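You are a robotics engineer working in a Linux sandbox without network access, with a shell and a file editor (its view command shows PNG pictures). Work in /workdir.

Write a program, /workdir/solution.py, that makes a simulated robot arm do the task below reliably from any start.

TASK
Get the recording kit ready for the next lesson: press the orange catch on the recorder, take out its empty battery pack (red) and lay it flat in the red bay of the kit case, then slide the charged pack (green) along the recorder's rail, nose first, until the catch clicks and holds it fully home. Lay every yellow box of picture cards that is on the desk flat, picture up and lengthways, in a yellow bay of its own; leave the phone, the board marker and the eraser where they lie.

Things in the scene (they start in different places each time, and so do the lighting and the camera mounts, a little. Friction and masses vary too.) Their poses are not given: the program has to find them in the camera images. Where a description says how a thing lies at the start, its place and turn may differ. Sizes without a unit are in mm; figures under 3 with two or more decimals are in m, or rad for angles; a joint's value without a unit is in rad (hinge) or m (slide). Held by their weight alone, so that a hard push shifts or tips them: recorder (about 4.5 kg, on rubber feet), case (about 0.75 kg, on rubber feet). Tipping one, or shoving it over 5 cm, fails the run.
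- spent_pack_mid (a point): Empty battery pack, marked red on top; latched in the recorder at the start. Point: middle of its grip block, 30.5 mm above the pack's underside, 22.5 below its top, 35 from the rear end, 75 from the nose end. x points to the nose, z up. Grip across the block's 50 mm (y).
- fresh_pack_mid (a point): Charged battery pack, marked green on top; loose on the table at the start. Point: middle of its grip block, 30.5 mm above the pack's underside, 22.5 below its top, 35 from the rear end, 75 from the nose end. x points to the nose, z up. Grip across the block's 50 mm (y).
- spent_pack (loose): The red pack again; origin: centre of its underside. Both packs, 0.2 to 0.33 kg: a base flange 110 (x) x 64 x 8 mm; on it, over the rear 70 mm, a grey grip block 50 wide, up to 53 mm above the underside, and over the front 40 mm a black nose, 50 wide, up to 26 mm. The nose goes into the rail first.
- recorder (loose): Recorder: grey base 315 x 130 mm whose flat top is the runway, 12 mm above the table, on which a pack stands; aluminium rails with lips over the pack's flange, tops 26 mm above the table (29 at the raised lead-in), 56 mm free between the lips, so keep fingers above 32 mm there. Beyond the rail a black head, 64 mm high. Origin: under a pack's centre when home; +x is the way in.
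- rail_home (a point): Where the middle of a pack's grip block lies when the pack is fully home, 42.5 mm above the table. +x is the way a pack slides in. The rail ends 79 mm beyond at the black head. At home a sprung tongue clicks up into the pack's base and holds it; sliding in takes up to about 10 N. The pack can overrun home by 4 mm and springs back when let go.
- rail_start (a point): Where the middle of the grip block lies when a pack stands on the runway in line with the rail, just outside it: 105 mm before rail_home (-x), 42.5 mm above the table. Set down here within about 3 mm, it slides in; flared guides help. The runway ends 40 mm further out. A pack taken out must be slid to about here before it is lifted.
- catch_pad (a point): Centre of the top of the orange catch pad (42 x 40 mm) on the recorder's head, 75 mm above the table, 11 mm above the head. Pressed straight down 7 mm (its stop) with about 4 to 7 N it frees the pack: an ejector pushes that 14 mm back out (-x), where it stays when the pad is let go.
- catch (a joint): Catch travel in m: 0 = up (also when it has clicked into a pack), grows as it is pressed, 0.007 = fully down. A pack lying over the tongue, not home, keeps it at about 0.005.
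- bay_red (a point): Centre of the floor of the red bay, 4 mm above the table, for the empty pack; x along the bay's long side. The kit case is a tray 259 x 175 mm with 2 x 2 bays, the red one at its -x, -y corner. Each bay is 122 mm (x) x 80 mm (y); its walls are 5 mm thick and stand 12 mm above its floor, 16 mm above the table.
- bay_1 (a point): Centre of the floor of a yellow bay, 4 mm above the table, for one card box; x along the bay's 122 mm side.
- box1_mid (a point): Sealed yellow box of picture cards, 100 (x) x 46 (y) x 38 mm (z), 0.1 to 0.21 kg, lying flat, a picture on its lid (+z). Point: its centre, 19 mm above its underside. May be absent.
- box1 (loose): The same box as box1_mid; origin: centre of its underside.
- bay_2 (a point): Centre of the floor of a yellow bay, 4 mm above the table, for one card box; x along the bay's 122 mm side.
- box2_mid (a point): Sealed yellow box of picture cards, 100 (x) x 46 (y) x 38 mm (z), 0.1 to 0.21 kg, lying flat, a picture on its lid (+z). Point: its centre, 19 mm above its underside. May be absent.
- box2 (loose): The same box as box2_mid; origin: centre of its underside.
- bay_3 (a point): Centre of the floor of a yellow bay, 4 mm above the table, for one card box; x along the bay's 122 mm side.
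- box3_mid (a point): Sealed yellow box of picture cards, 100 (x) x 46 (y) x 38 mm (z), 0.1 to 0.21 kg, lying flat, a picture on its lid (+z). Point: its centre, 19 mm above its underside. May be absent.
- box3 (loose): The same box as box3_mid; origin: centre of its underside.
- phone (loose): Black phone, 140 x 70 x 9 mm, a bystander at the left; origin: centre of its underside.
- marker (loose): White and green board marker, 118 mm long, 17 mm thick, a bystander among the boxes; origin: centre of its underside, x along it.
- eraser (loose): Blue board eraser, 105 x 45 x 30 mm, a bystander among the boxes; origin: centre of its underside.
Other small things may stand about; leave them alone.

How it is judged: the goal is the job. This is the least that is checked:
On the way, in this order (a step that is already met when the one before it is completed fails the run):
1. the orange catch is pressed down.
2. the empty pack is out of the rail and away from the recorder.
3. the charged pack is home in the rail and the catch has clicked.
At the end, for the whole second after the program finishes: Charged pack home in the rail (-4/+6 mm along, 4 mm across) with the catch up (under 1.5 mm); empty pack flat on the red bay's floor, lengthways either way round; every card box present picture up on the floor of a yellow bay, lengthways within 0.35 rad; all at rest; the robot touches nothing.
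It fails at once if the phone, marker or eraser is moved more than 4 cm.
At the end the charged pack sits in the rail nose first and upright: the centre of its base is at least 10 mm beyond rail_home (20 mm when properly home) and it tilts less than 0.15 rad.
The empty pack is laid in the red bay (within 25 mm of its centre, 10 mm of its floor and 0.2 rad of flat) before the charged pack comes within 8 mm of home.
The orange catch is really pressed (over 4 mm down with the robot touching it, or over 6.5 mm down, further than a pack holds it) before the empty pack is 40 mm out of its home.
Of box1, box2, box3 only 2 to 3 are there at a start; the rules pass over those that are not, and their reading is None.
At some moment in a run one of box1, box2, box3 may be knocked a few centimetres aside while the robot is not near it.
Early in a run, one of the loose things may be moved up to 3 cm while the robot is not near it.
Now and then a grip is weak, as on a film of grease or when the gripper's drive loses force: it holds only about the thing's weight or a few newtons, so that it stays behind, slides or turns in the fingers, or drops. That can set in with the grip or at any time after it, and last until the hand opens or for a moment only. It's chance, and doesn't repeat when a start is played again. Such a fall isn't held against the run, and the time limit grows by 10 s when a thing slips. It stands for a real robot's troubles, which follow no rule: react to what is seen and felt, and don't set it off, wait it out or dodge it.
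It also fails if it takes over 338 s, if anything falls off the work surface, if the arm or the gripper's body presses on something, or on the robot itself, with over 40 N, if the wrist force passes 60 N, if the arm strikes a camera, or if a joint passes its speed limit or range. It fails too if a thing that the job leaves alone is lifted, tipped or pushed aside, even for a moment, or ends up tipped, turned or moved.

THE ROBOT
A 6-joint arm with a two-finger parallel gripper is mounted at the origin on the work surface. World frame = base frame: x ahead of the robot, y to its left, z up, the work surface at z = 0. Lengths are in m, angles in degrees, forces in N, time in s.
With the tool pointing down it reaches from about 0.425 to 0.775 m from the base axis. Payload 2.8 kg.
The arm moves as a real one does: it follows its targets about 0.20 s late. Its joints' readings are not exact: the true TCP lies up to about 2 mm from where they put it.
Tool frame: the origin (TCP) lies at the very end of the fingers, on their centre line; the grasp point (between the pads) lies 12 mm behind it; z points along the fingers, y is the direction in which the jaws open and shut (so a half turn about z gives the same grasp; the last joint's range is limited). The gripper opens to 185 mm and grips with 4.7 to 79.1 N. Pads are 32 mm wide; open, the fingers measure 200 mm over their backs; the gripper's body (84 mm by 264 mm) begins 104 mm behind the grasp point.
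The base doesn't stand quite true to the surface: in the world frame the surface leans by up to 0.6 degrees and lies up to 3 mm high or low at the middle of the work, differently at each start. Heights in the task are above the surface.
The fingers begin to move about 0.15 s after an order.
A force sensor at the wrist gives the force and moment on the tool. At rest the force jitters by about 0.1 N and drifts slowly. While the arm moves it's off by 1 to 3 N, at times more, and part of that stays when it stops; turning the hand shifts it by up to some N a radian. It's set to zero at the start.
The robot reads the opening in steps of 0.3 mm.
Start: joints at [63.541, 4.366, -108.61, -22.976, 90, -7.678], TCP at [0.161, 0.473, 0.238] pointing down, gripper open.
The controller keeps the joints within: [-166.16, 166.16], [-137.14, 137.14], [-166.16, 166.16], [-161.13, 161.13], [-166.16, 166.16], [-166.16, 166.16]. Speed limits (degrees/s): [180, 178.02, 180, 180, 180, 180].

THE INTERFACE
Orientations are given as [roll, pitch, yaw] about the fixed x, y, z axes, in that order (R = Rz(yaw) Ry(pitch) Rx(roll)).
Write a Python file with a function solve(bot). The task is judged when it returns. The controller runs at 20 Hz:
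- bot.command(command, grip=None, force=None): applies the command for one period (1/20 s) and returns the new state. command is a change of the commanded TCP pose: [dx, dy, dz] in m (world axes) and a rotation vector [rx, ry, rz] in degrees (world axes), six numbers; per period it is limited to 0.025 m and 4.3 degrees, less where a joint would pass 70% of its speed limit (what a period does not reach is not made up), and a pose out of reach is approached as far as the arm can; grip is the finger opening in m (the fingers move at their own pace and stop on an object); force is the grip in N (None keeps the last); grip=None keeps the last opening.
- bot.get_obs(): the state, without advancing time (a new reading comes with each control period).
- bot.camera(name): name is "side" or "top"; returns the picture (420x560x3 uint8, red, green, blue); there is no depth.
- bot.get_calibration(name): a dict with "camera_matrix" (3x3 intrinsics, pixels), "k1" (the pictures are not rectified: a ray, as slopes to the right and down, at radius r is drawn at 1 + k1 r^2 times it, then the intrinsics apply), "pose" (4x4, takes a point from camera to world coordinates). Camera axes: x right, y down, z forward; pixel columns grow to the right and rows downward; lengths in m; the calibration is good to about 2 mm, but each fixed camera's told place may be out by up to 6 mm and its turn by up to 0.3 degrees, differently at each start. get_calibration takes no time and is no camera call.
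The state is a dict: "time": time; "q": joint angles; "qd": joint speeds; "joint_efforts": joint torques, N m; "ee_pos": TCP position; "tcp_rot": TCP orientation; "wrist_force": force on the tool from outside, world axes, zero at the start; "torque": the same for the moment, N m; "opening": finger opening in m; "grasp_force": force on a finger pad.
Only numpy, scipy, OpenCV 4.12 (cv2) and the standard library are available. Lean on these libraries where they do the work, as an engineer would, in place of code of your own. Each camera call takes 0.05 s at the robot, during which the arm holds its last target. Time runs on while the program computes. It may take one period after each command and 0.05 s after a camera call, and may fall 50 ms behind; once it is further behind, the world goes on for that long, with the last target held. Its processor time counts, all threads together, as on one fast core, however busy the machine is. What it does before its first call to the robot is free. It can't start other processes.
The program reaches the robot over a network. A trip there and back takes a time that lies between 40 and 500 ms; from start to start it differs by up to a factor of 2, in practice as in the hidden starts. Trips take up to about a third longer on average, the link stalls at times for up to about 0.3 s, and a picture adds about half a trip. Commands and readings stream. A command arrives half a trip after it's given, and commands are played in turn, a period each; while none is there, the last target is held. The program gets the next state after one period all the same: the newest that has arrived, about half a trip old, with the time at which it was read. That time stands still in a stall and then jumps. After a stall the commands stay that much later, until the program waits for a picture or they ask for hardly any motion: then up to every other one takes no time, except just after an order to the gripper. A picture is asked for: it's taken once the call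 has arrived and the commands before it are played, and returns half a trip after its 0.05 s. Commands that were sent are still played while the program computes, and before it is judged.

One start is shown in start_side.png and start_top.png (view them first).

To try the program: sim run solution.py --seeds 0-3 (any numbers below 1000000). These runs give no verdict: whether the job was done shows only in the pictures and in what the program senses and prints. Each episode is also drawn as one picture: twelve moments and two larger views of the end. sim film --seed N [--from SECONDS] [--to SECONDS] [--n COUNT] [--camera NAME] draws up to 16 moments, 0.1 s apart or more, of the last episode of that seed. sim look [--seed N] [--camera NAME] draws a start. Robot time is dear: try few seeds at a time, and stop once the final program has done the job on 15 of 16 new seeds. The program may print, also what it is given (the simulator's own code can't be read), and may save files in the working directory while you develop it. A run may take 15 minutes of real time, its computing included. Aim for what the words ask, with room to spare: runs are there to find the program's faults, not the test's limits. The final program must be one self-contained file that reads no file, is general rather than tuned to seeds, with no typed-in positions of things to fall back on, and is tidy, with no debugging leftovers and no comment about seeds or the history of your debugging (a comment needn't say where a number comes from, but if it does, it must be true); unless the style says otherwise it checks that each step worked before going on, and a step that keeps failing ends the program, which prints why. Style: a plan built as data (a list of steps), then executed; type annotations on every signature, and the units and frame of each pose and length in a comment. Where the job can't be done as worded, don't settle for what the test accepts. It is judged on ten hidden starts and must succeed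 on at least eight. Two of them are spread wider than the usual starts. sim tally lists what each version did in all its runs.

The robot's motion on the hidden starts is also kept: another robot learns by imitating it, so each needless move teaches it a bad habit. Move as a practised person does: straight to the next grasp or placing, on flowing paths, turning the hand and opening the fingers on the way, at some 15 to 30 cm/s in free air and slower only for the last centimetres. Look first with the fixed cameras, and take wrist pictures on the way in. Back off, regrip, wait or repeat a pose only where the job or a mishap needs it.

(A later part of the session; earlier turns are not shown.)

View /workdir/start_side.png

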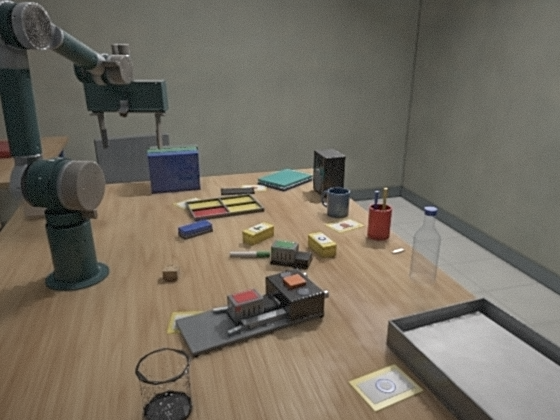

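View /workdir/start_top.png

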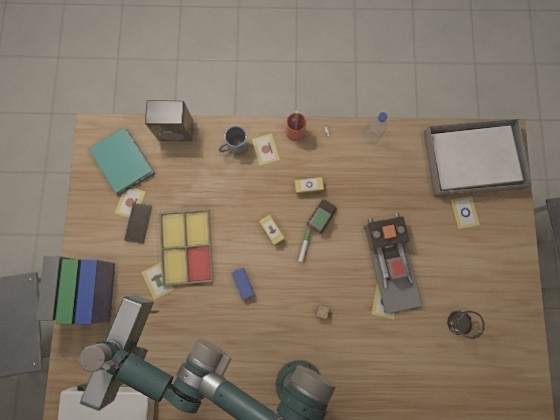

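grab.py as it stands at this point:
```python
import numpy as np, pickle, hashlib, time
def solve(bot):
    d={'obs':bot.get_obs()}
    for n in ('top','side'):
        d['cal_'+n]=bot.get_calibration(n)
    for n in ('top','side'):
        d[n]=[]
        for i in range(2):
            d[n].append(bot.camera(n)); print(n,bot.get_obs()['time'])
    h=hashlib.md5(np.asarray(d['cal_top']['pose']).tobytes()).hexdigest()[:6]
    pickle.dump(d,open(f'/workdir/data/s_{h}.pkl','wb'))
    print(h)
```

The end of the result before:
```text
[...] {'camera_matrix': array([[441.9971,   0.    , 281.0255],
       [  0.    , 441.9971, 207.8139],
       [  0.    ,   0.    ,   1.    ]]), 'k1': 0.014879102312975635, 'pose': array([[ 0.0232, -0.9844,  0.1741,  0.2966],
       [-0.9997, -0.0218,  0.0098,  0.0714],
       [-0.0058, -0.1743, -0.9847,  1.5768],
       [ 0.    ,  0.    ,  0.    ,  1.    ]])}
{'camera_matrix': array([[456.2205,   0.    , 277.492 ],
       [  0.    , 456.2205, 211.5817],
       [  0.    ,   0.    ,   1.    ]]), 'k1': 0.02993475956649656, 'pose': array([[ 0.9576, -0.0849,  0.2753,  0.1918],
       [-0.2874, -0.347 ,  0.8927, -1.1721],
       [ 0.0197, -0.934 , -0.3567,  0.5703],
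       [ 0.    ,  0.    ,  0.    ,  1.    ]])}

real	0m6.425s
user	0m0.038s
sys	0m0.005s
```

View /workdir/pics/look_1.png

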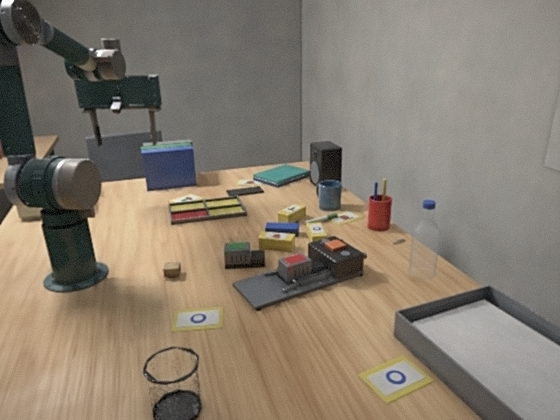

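```bash
cd /workdir; mv data/s_94d044.pkl data/seed0.pkl; mv data/s_f69af9.pkl data/seed1.pkl; mv data/s_b17091.pkl data/seed2.pkl; mv data/s_8e5c49.pkl data/seed3.pkl
sed -i 's/for i in range(2)/for i in range(1)/; s/; print(n,bot.get_obs()\[.time.\])//' grab.py
sim run grab.py --seeds 4-23 > /tmp/o.txt; python3 - <<'E'
import re,os,pickle,cv2,numpy as np
t=open('/tmp/o.txt').read()
for s,h in re.findall(r'seed (\d+):.*?printed:\s+(\w{6})',t,re.S): os.rename(f'data/s_{h}.pkl',f'data/seed{s}.pkl')
for k in range(2):
    ims=[]
    for s in range(12*k,12*k+12):
        d=pickle.load(open(f'data/seed{s}.pkl','rb')); im=cv2.resize(d['top'][0][100:360,100:480,::-1],None,fx=1.7,fy=1.7,interpolation=cv2.INTER_CUBIC)
        cv2.putText(im,str(s),(5,25),0,1,(255,255,255),2); ims.append(im)
    cv2.imwrite(f'/tmp/m{k}.png',np.vstack([np.hstack(ims[i:i+3]) for i in range(0,12,3)]))
E
```

View /tmp/m0.png

View /tmp/m1.png

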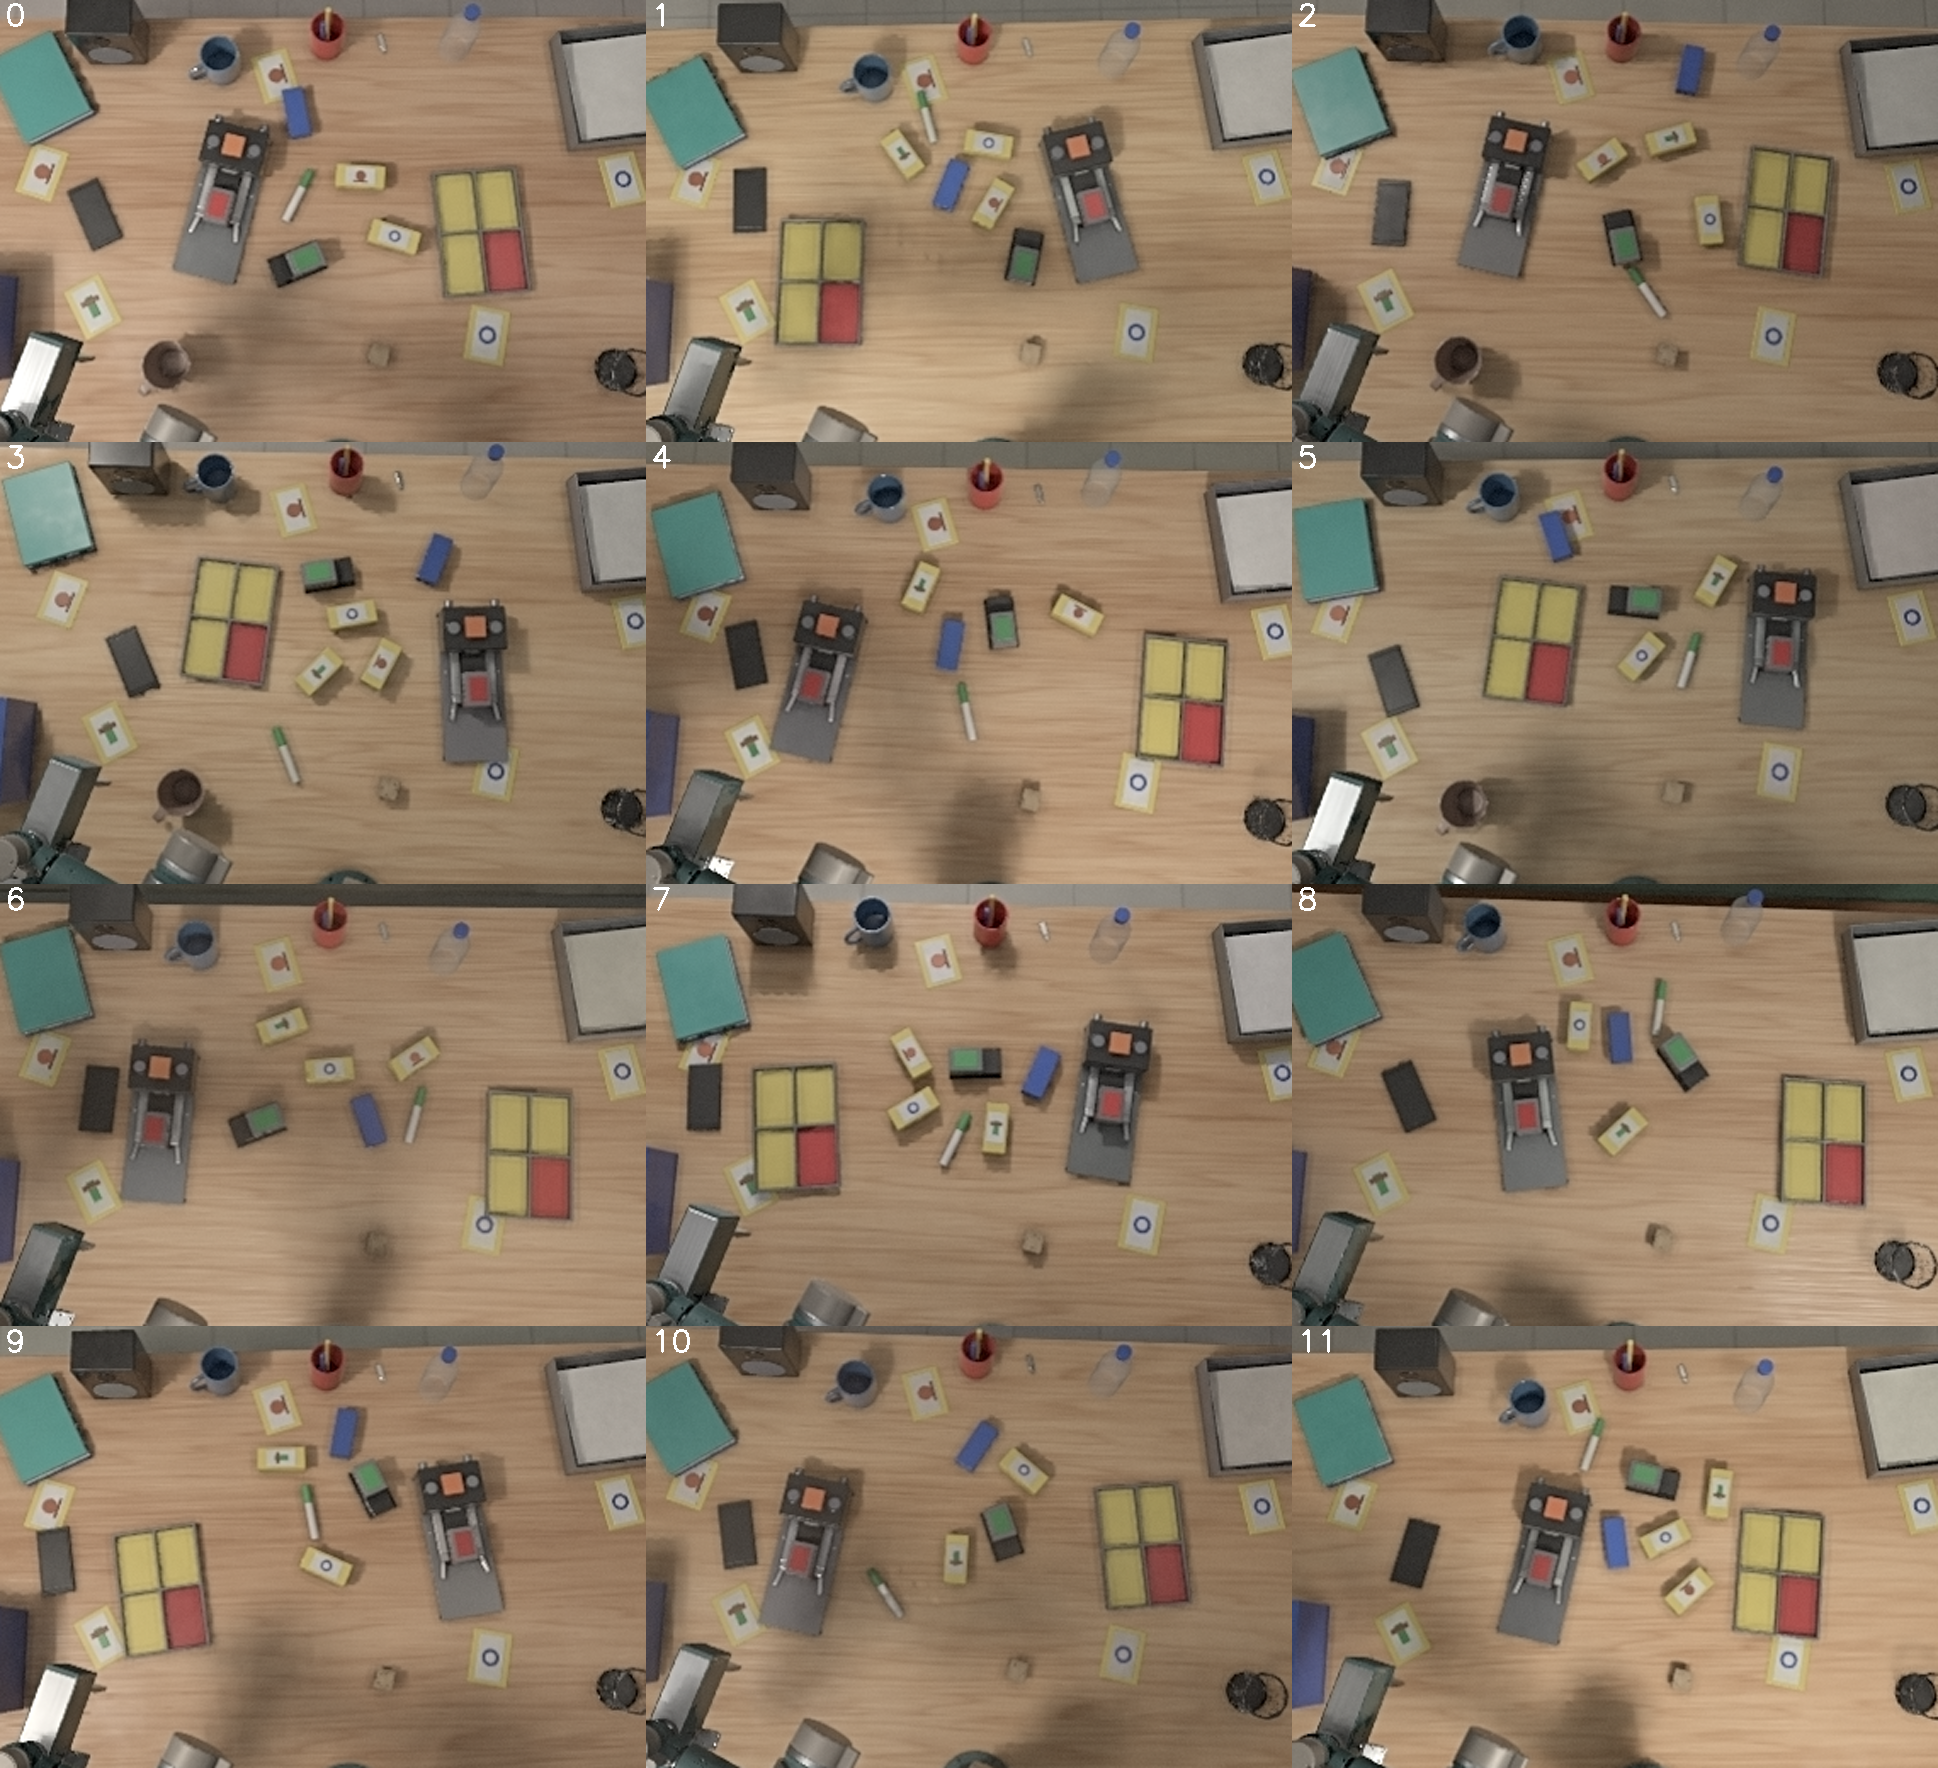

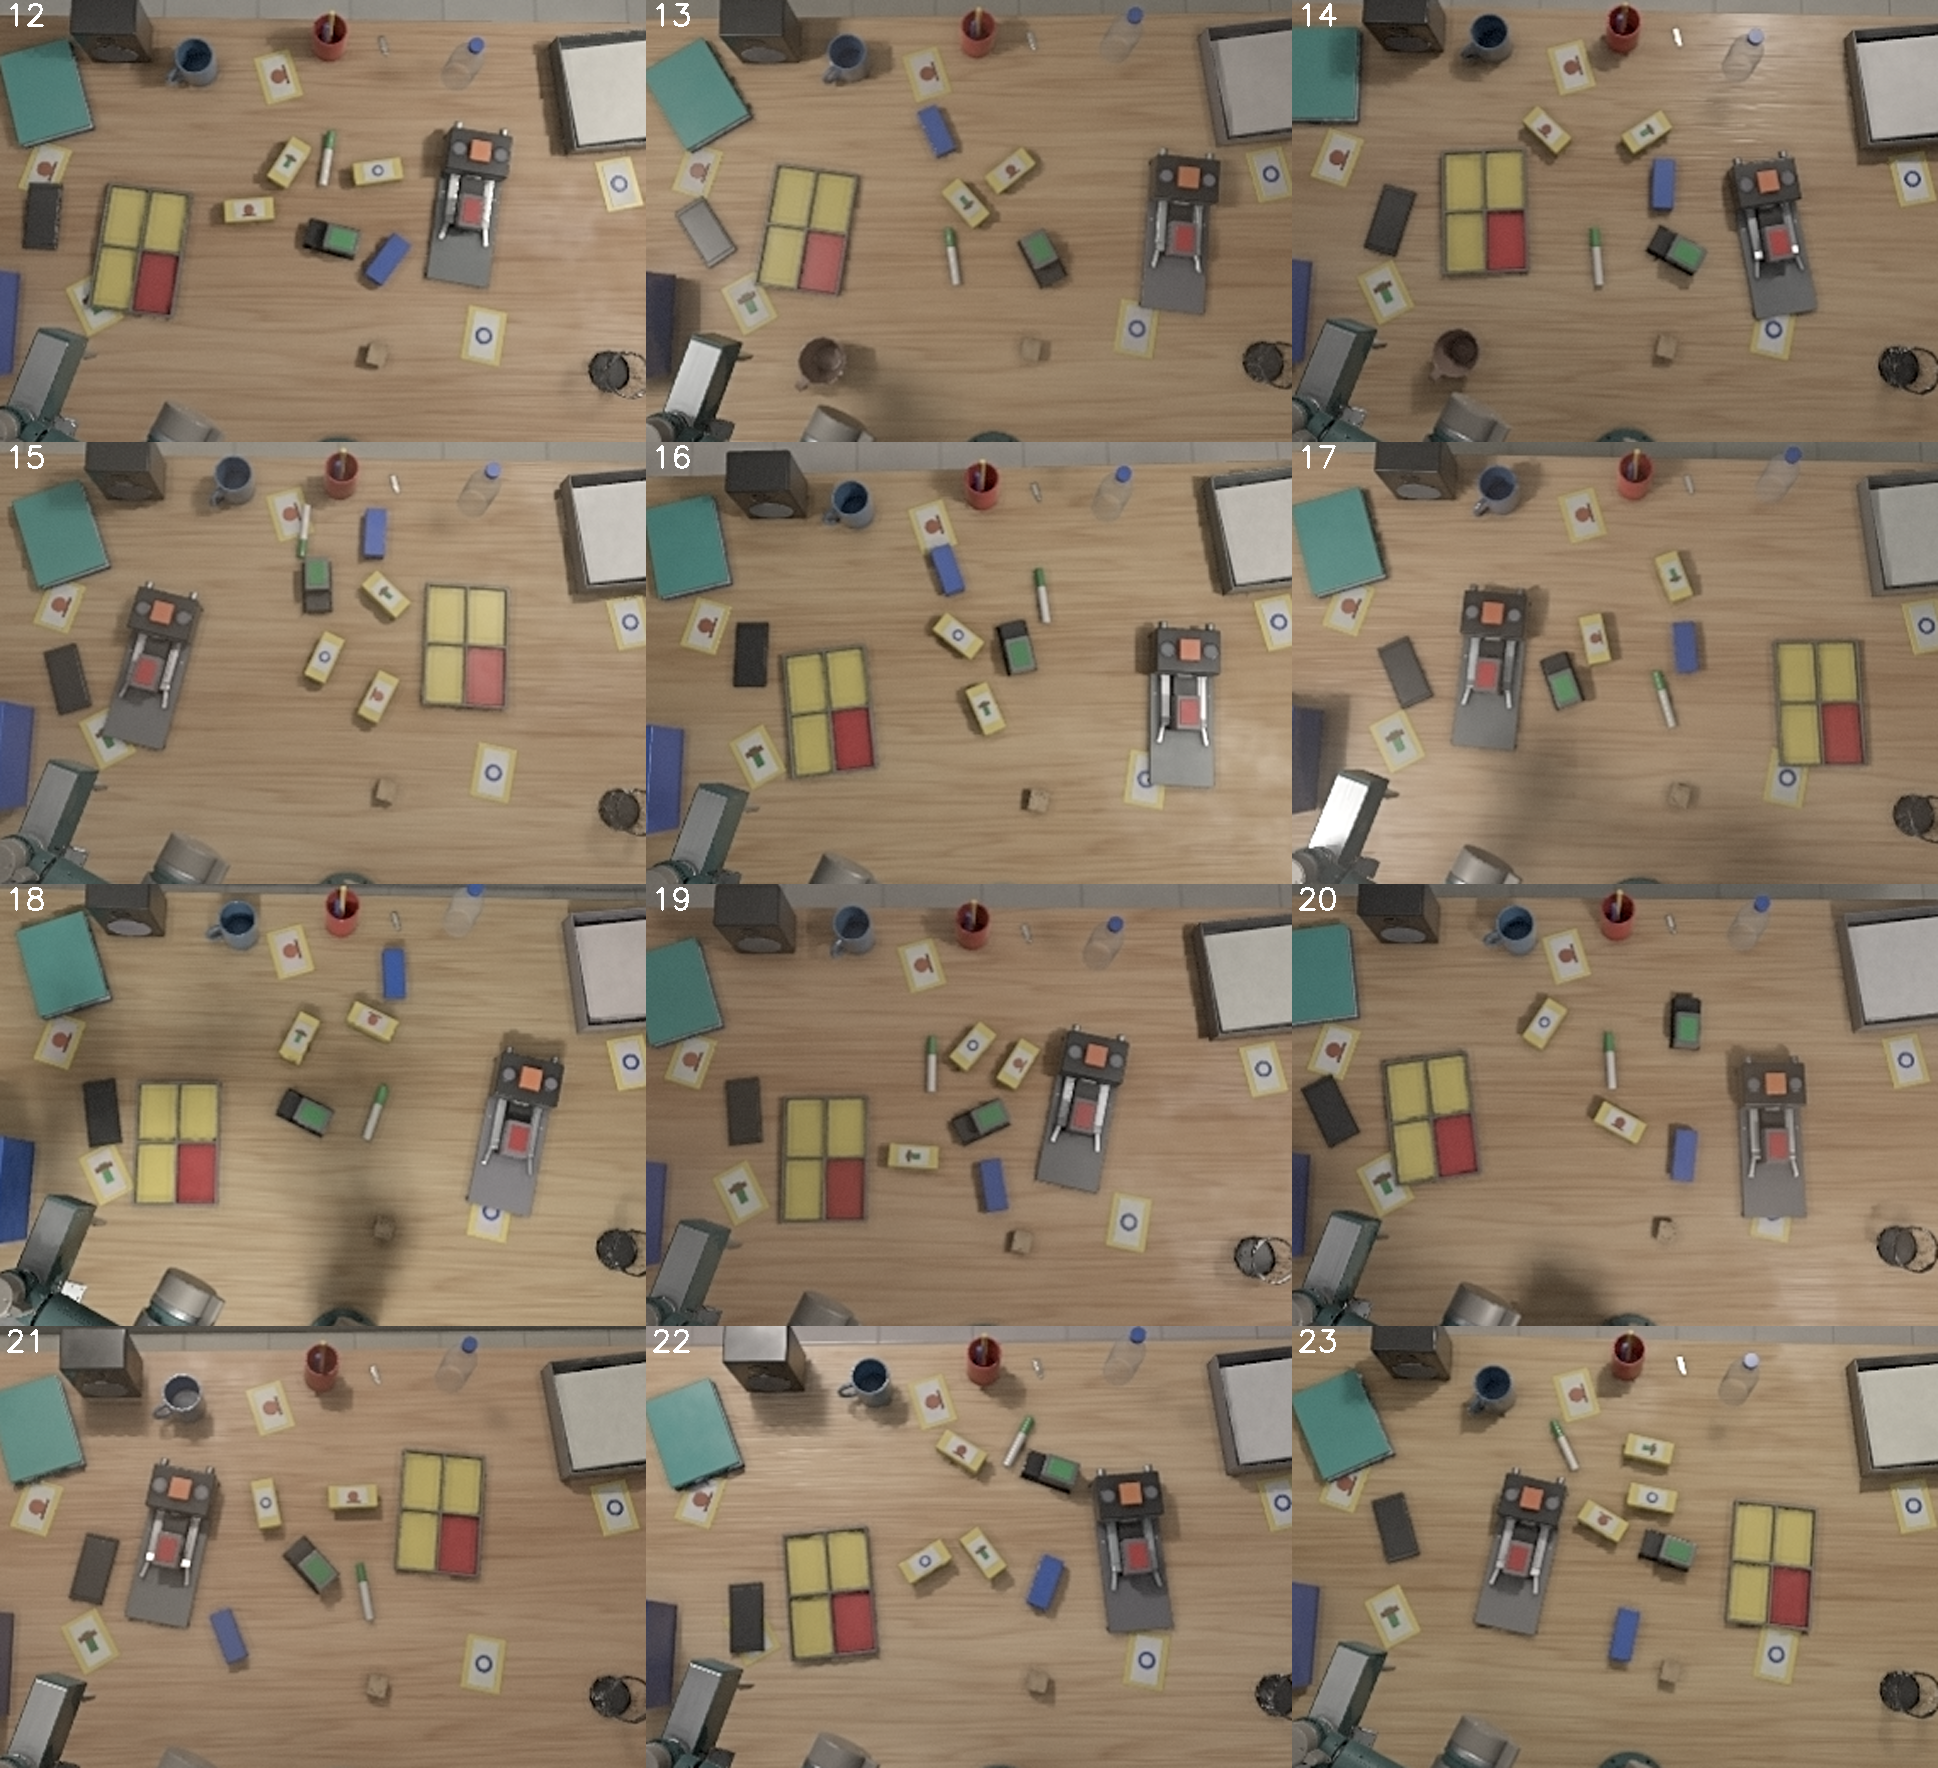

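```bash
cd /workdir; cat > dev.py <<'E'
import pickle,cv2,numpy as np
np.set_printoptions(precision=4,suppress=True,linewidth=200)
def load(s): return pickle.load(open(f'/workdir/data/seed{s}.pkl','rb'))
def proj(cal,P):
    T=cal['pose'];c=(P-T[:3,3])@T[:3,:3];s=c[...,:2]/c[...,2:];s=s*(1+cal['k1']*(s**2).sum(-1,keepdims=True));K=cal['camera_matrix']
    return s*[K[0,0],K[1,1]]+K[:2,2]
def back(cal,uv,z):
    K=cal['camera_matrix'];d=(np.asarray(uv,float)-K[:2,2])/[K[0,0],K[1,1]];s=d
    for i in range(4): s=d/(1+cal['k1']*(s**2).sum(-1,keepdims=True))
    T=cal['pose'];r=np.concatenate([s,np.ones_like(s[...,:1])],-1)@T[:3,:3].T
    return T[:3,3]+r*((z-T[2,3])/r[...,2:])
def rect(cal,im,c,yaw,z,xr,yr,res=.0005):
    X,Y=np.meshgrid(np.arange(xr[0],xr[1],res),np.arange(yr[1],yr[0],-res))
    P=np.stack([c[0]+X*np.cos(yaw)-Y*np.sin(yaw),c[1]+X*np.sin(yaw)+Y*np.cos(yaw),X*0+z],-1)
    return cv2.remap(im,proj(cal,P).astype(np.float32),None,cv2.INTER_CUBIC)
E
cat > /tmp/a.py <<'E'
import sys;sys.path.insert(0,'/workdir')
from dev import *
def blobs(m,cal,z,lo,hi):
    n,l,st,c=cv2.connectedComponentsWithStats(m.astype(np.uint8),connectivity=4);o=[]
    for i in range(1,n):
        if lo<st[i,4]<hi:
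            v,u=np.nonzero(l==i);P=back(cal,np.c_[u,v],z)[:,:2];m_=P.mean(0)
            if .3<m_[0]<.85 and abs(m_[1])<.47:
                w,V=np.linalg.eigh(np.cov(P.T));o.append((m_,np.arctan2(V[1,1],V[0,1]),np.sqrt(12*w[::-1]),(v,u)))
    return o
acc={}
for s in range(24):
    d=load(s);im=d['top'][0];cal=d['cal_top'];hsv=cv2.cvtColor(im.astype(np.float32)/255,cv2.COLOR_RGB2HSV);H,S,V=hsv.transpose(2,0,1)
    med=lambda b:np.median(im[b[3]],0).astype(int)
    red=((H>345)|(H<8))&(S>.35)&(V>.35)
    r=blobs(red,cal,.065,90,250);bay=blobs(red,cal,.004,450,1000);g=blobs((H>95)&(H<150)&(S>.25)&(V>.25),cal,.053,90,250)
    o=[b for b in blobs((H>10)&(H<27)&(S>.48)&(V>.5),cal,.075,80,200) if np.linalg.norm(b[0]-r[0][0])<.15]
    dv=o[0][0]-r[0][0];yaw=np.arctan2(dv[1],dv[0])
    print(s,len(r),len(o),len(g),len(bay),r[0][0],'%.1f %.1f'%(np.degrees(yaw),np.linalg.norm(dv)*1e3),r[0][2],g[0][2],med(r[0]),med(o[0]),med(g[0]),med(bay[0]),np.median(im[150:300,150:400].reshape(-1,3),0),bay[0][0],g[0][0])
    for z in (.012,.065): acc.setdefault(('rec',z),[]).append(rect(cal,im,r[0][0],yaw,z,(-.18,.22),(-.09,.09)))
    a=rect(cal,im,g[0][0],g[0][1],.053,(-.2,.2),(-.06,.06))
    if a[100:140,480:530].mean()>a[100:140,270:320].mean(): a=a[::-1,::-1]
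    acc.setdefault('g',[]).append(a)
    yw=((H>42)&(H<65)&(S>.25)&(V>.55))|((S<.25)&(V>.6))
    from scipy.ndimage import binary_fill_holes
    for b in blobs(binary_fill_holes(yw),cal,.038,280,460):
        if .09<b[2][0]<.11: acc.setdefault('b',[]).append(rect(cal,im,b[0],b[1],.038,(-.2,.2),(-.04,.04)))
print({k:len(v) for k,v in acc.items()})
o=np.vstack([np.mean(v,0) for v in acc.values()])[...,::-1]
cv2.imwrite('/tmp/avg.png',cv2.resize(np.clip(o*1.2,0,255).astype(np.uint8),None,fx=1.5,fy=1.5))
E
python3 /tmp/a.py
```

View /tmp/avg.png

```text
Traceback (most recent call last):
  File "/tmp/a.py", line 18, in <module>
    dv=o[0][0]-r[0][0];yaw=np.arctan2(dv[1],dv[0])
       ~^^^
IndexError: list index out of range
```

```text
The path /tmp/avg.png does not exist. Please provide a valid path.
```

```bash
cd /workdir; cat > /tmp/b.py <<'E'
exec(open('/tmp/a.py').read().split('acc={}')[0])
for s in range(24):
    d=load(s);im=d['top'][0];cal=d['cal_top'];hsv=cv2.cvtColor(im.astype(np.float32)/255,cv2.COLOR_RGB2HSV);H,S,V=hsv.transpose(2,0,1)
    R,G,B=im.astype(float).transpose(2,0,1)
    print(s,'wood',np.median(im[150:300,150:400].reshape(-1,3),0),end=' ')
    for m in (R-G>55,G-R>20):
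      for b in sorted(blobs(m,cal,.06,70,1000),key=lambda b:len(b[3][0])): print(len(b[3][0]),np.median(im[b[3]],0).astype(int),end=' ')
    b=blobs((G-B>45)&(R-G<22),cal,0,300,3000); print('Y',np.median(im[b[0][3]],0))
E
python3 /tmp/b.py
```

```text
0 wood [166. 136. 110.] 72 [195 132  98] 125 [170  87  84] 603 [161  83  80] 136 [ 92 128  94] Y [179. 164. 104.]
1 wood [164. 140. 107.] 106 [164  90  87] 651 [155  75  71] 119 [ 77 108  78] Y [176. 162. 102.]
2 wood [146. 121.  94.] 73 [137  72  70] 422 [115  51  49] 113 [ 72 103  74] Y [147. 134.  81.]
3 wood [160. 135. 106.] 93 [135  65  63] 548 [150  76  73] 128 [ 95 133  96] Y [179. 166. 109.]
4 wood [157. 130. 103.] 88 [127  60  58] 691 [167  78  75] 116 [ 96 130  97] Y [187. 171. 108.]
5 wood [145. 124.  98.] 88 [131  61  59] 582 [144  68  66] 130 [ 81 117  84] Y [165. 153.  95.]
6 wood [150. 125. 100.] 597 [156  80  73] 87 [ 82 109  78] Y [172. 157. 101.]
7 wood [159. 133. 105.] 116 [151  74  73] 628 [154  72  70] 134 [ 99 137 102] Y [174. 160. 103.]
8 wood [158. 132. 106.] 106 [143  69  67] 632 [163  81  78] 133 [ 92 129  94] Y [176. 163. 102.]
9 wood [164. 133. 107.] 84 [140  73  70] 575 [159  88  83] 124 [ 96 134  95] Y [193. 176. 112.]
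10 wood [142. 118.  92.] 81 [139  73  69] 421 [129  68  65] 88 [ 83 110  80] Y [158. 144.  90.]
11 wood [171. 140. 109.] 81 [189 122  94] 103 [150  78  74] 632 [165  80  77] 114 [ 83 105 165] 125 [103 139 103] Y [187. 172. 108.]
12 wood [149. 125. 100.] 84 [165  98  95] 531 [135  66  64] 147 [ 96 135  99] Y [167. 153.  99.]
13 wood [149. 125.  99.] 83 [137  69  66] 468 [163  99  94] 97 [ 85 113  83] Y [175. 162. 111.]
14 wood [137. 116.  93.] 107 [148  74  71] 563 [138  63  61] 137 [ 86 121  87] Y [158. 144.  90.]
15 wood [154. 131. 105.] 80 [149  84  80] 449 [176 114 107] 97 [103 132  99] Y [195. 181. 127.]
16 wood [153. 131. 101.] 90 [182 116 112] 589 [140  64  62] 127 [ 90 123  92] Y [166.5 154.   96. ]
17 wood [153. 130. 105.] 102 [163  90  87] 536 [142  72  66] 134 [100 134  99] Y [162.  148.   92.5]
18 wood [147. 128. 100.] 78 [192 128  97] 113 [159  83  80] 660 [166  81  78] 128 [ 84 119  86] 182 [ 63  88 148] Y [175. 162. 102.]
19 wood [139. 115.  91.] 421 [125  64  58] 99 [ 86 114  85] Y [153. 140.  87.]
20 wood [145. 122.  97.] 87 [154  89  84] 574 [136  63  62] 129 [ 90 127  93] Y [162. 149.  93.]
21 wood [155. 129. 104.] 81 [154  89  84] 543 [141  68  64] 89 [ 92 119  88] Y [174. 159. 100.]
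22 wood [160. 137. 111.] 100 [139  68  67] 609 [145  71  70] 128 [ 88 126  91] Y [177. 162. 105.]
23 wood [150. 129. 101.] 83 [141  74  71] 556 [139  66  64] 116 [ 93 125  93] Y [178. 164. 105.]
```

```bash
cd /workdir; sed -i 's/(H>10)&(H<27)&(S>.48)&(V>.5)/(H>10)\&(H<26)\&(S>.36)\&(V>.45)/; s/((H>345)|(H<8))&(S>.35)/((H>345)|(H<12))\&(S>.28)/; s/(H>95)&(H<150)&(S>.25)/(H>85)\&(H<150)\&(S>.13)/' /tmp/a.py; python3 /tmp/a.py
```

View /tmp/avg.png

```text
0 1 1 1 1 [0.5442 0.2437] -14.3 123.6 [0.0503 0.0386] [0.0524 0.0398] [163  89  87] [194 132  99] [ 95 127  96] [155  82  79] [166. 136. 110.] [ 0.4308 -0.3416] [0.437  0.0669]
1 1 1 1 1 [ 0.5315 -0.2053] 13.5 124.0 [0.0505 0.0381] [0.0532 0.0405] [157  91  88] [182 122  95] [ 79 104  79] [151  74  71] [164. 140. 107.] [0.3254 0.3196] [ 0.4151 -0.0595]
2 1 1 1 1 [0.5534 0.2647] -11.6 125.3 [0.0495 0.0371] [0.0535 0.0406] [130  74  72] [163 110  84] [ 76 102  76] [113  51  49] [146. 121.  94.] [ 0.4786 -0.3682] [0.4657 0.0104]
3 1 1 1 1 [ 0.4431 -0.2581] 3.0 125.0 [0.0496 0.0363] [0.0532 0.041 ] [128  67  65] [161 107  82] [ 97 130  97] [146  75  73] [160. 135. 106.] [0.5127 0.2162] [0.6807 0.0682]
4 1 1 1 1 [0.4593 0.3678] -12.6 124.9 [0.0519 0.0403] [0.0508 0.0385] [120  64  62] [151  99  78] [ 98 129  98] [164  78  74] [157. 130. 103.] [ 0.3747 -0.434 ] [ 0.5835 -0.0214]
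5 1 1 1 1 [ 0.513  -0.2997] -5.8 124.0 [0.0501 0.039 ] [0.0543 0.0418] [123  64  62] [148  95  74] [ 83 115  84] [141  68  65] [145. 124.  98.] [0.4854 0.1724] [ 0.6322 -0.0288]
6 1 1 1 1 [0.4615 0.3669] -3.6 124.0 [0.0511 0.0398] [0.0525 0.0375] [117  67  63] [148 102  78] [ 85 107  80] [152  80  72] [150. 125. 100.] [ 0.3554 -0.4432] [0.4846 0.1457]
7 1 1 1 1 [ 0.5152 -0.2324] -7.3 125.3 [0.0514 0.0393] [0.0542 0.0402] [143  76  75] [173 118  90] [100 135 102] [150  72  70] [159. 133. 105.] [0.397  0.3631] [0.6014 0.0639]
8 1 1 1 1 [0.4821 0.201 ] 7.8 124.6 [0.0495 0.038 ] [0.0542 0.0409] [136  71  69] [165 113  86] [ 95 127  94] [159  81  77] [158. 132. 106.] [ 0.3828 -0.4565] [ 0.6252 -0.1067]
9 1 1 1 1 [ 0.5159 -0.246 ] 8.5 124.4 [0.0507 0.0375] [0.0535 0.0407] [135  75  71] [175 116  88] [ 99 132  95] [156  87  83] [164. 133. 107.] [0.3839 0.3298] [ 0.6614 -0.0607]
10 1 1 1 1 [0.4554 0.3705] -10.4 124.8 [0.0502 0.0379] [0.0512 0.0383] [131  75  72] [168 111  87] [ 85 109  82] [125  67  63] [142. 118.  92.] [ 0.4465 -0.3889] [ 0.5433 -0.0359]
11 1 1 1 1 [0.4592 0.2048] -13.8 124.0 [0.0498 0.0378] [0.054 0.041] [143  79  76] [188 122  94] [104 136 102] [160  80  76] [171. 140. 109.] [ 0.3828 -0.3262] [ 0.6547 -0.0091]
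12 1 1 1 1 [ 0.5298 -0.2647] -8.7 123.3 [0.0467 0.0339] [0.0535 0.0433] [162  99  96] [197 140 111] [ 97 133  98] [132  65  63] [149. 125. 100.] [0.3828 0.38  ] [ 0.4706 -0.0026]
13 1 1 1 1 [ 0.4643 -0.3885] -5.6 125.1 [0.0502 0.0388] [0.0521 0.039 ] [128  72  69] [149 102  79] [ 88 111  83] [158  98  93] [149. 125.  99.] [0.4263 0.3527] [ 0.4481 -0.0972]
14 1 1 1 1 [ 0.4518 -0.2961] 10.8 124.9 [0.0506 0.0384] [0.0534 0.0424] [141  75  73] [166 112  90] [ 87 119  87] [134  63  61] [137. 116.  93.] [0.4444 0.2584] [ 0.4254 -0.1118]
15 1 1 1 1 [0.4687 0.4174] -13.7 125.0 [0.0498 0.0379] [0.0522 0.0377] [143  86  82] [173 119  97] [106 131 101] [172 112 105] [154. 131. 105.] [ 0.4747 -0.2841] [0.6822 0.0728]
16 1 1 1 1 [ 0.4064 -0.3868] -3.0 125.5 [0.0448 0.0348] [0.0524 0.0401] [179 116 112] [196 138 116] [ 92 122  94] [136  63  61] [153. 131. 101.] [0.3688 0.2949] [ 0.5328 -0.056 ]
17 1 1 1 1 [0.4669 0.3196] -3.8 124.1 [0.0507 0.0376] [0.0546 0.0425] [155  92  89] [170 112  89] [102 132  99] [138  71  66] [153. 130. 105.] [ 0.3631 -0.4057] [0.4435 0.1633]
18 1 1 1 1 [ 0.427 -0.338] -11.5 123.0 [0.0496 0.0357] [0.0534 0.0408] [155  84  82] [191 128  99] [ 86 117  86] [163  81  78] [147. 128. 100.] [0.3442 0.3129] [0.4671 0.0735]
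19 1 1 1 1 [ 0.4978 -0.1964] -12.1 124.4 [0.0476 0.0338] [0.0513 0.039 ] [141  88  86] [169 114  93] [ 87 112  86] [121  63  57] [139. 115.  91.] [0.35   0.2904] [ 0.4978 -0.0091]
20 1 1 1 1 [ 0.4126 -0.3089] 0.9 126.0 [0.0512 0.0386] [0.0541 0.0409] [147  90  86] [170 119  91] [ 91 125  92] [132  63  62] [145. 122.  97.] [0.4157 0.3493] [ 0.6567 -0.1323]
21 1 1 1 1 [0.5249 0.3462] -12.3 122.8 [0.0492 0.0381] [0.0509 0.0372] [148  91  85] [185 131 105] [ 95 117  89] [137  68  64] [155. 129. 104.] [ 0.5296 -0.2569] [0.4794 0.0437]
22 1 1 1 1 [ 0.4824 -0.2819] 4.9 125.0 [0.0515 0.0388] [0.0538 0.0405] [131  70  70] [165 112  85] [ 90 124  91] [142  71  70] [160. 137. 111.] [0.358  0.2894] [ 0.663  -0.1384]
23 1 1 1 1 [0.4628 0.234 ] -11.8 125.2 [0.049  0.0369] [0.0517 0.0388] [133  76  73] [169 112  89] [ 94 124  94] [135  66  63] [150. 129. 101.] [ 0.3966 -0.3349] [ 0.4841 -0.0949]
{('rec', 0.012): 24, ('rec', 0.065): 24, 'g': 24, 'b': 62}
```

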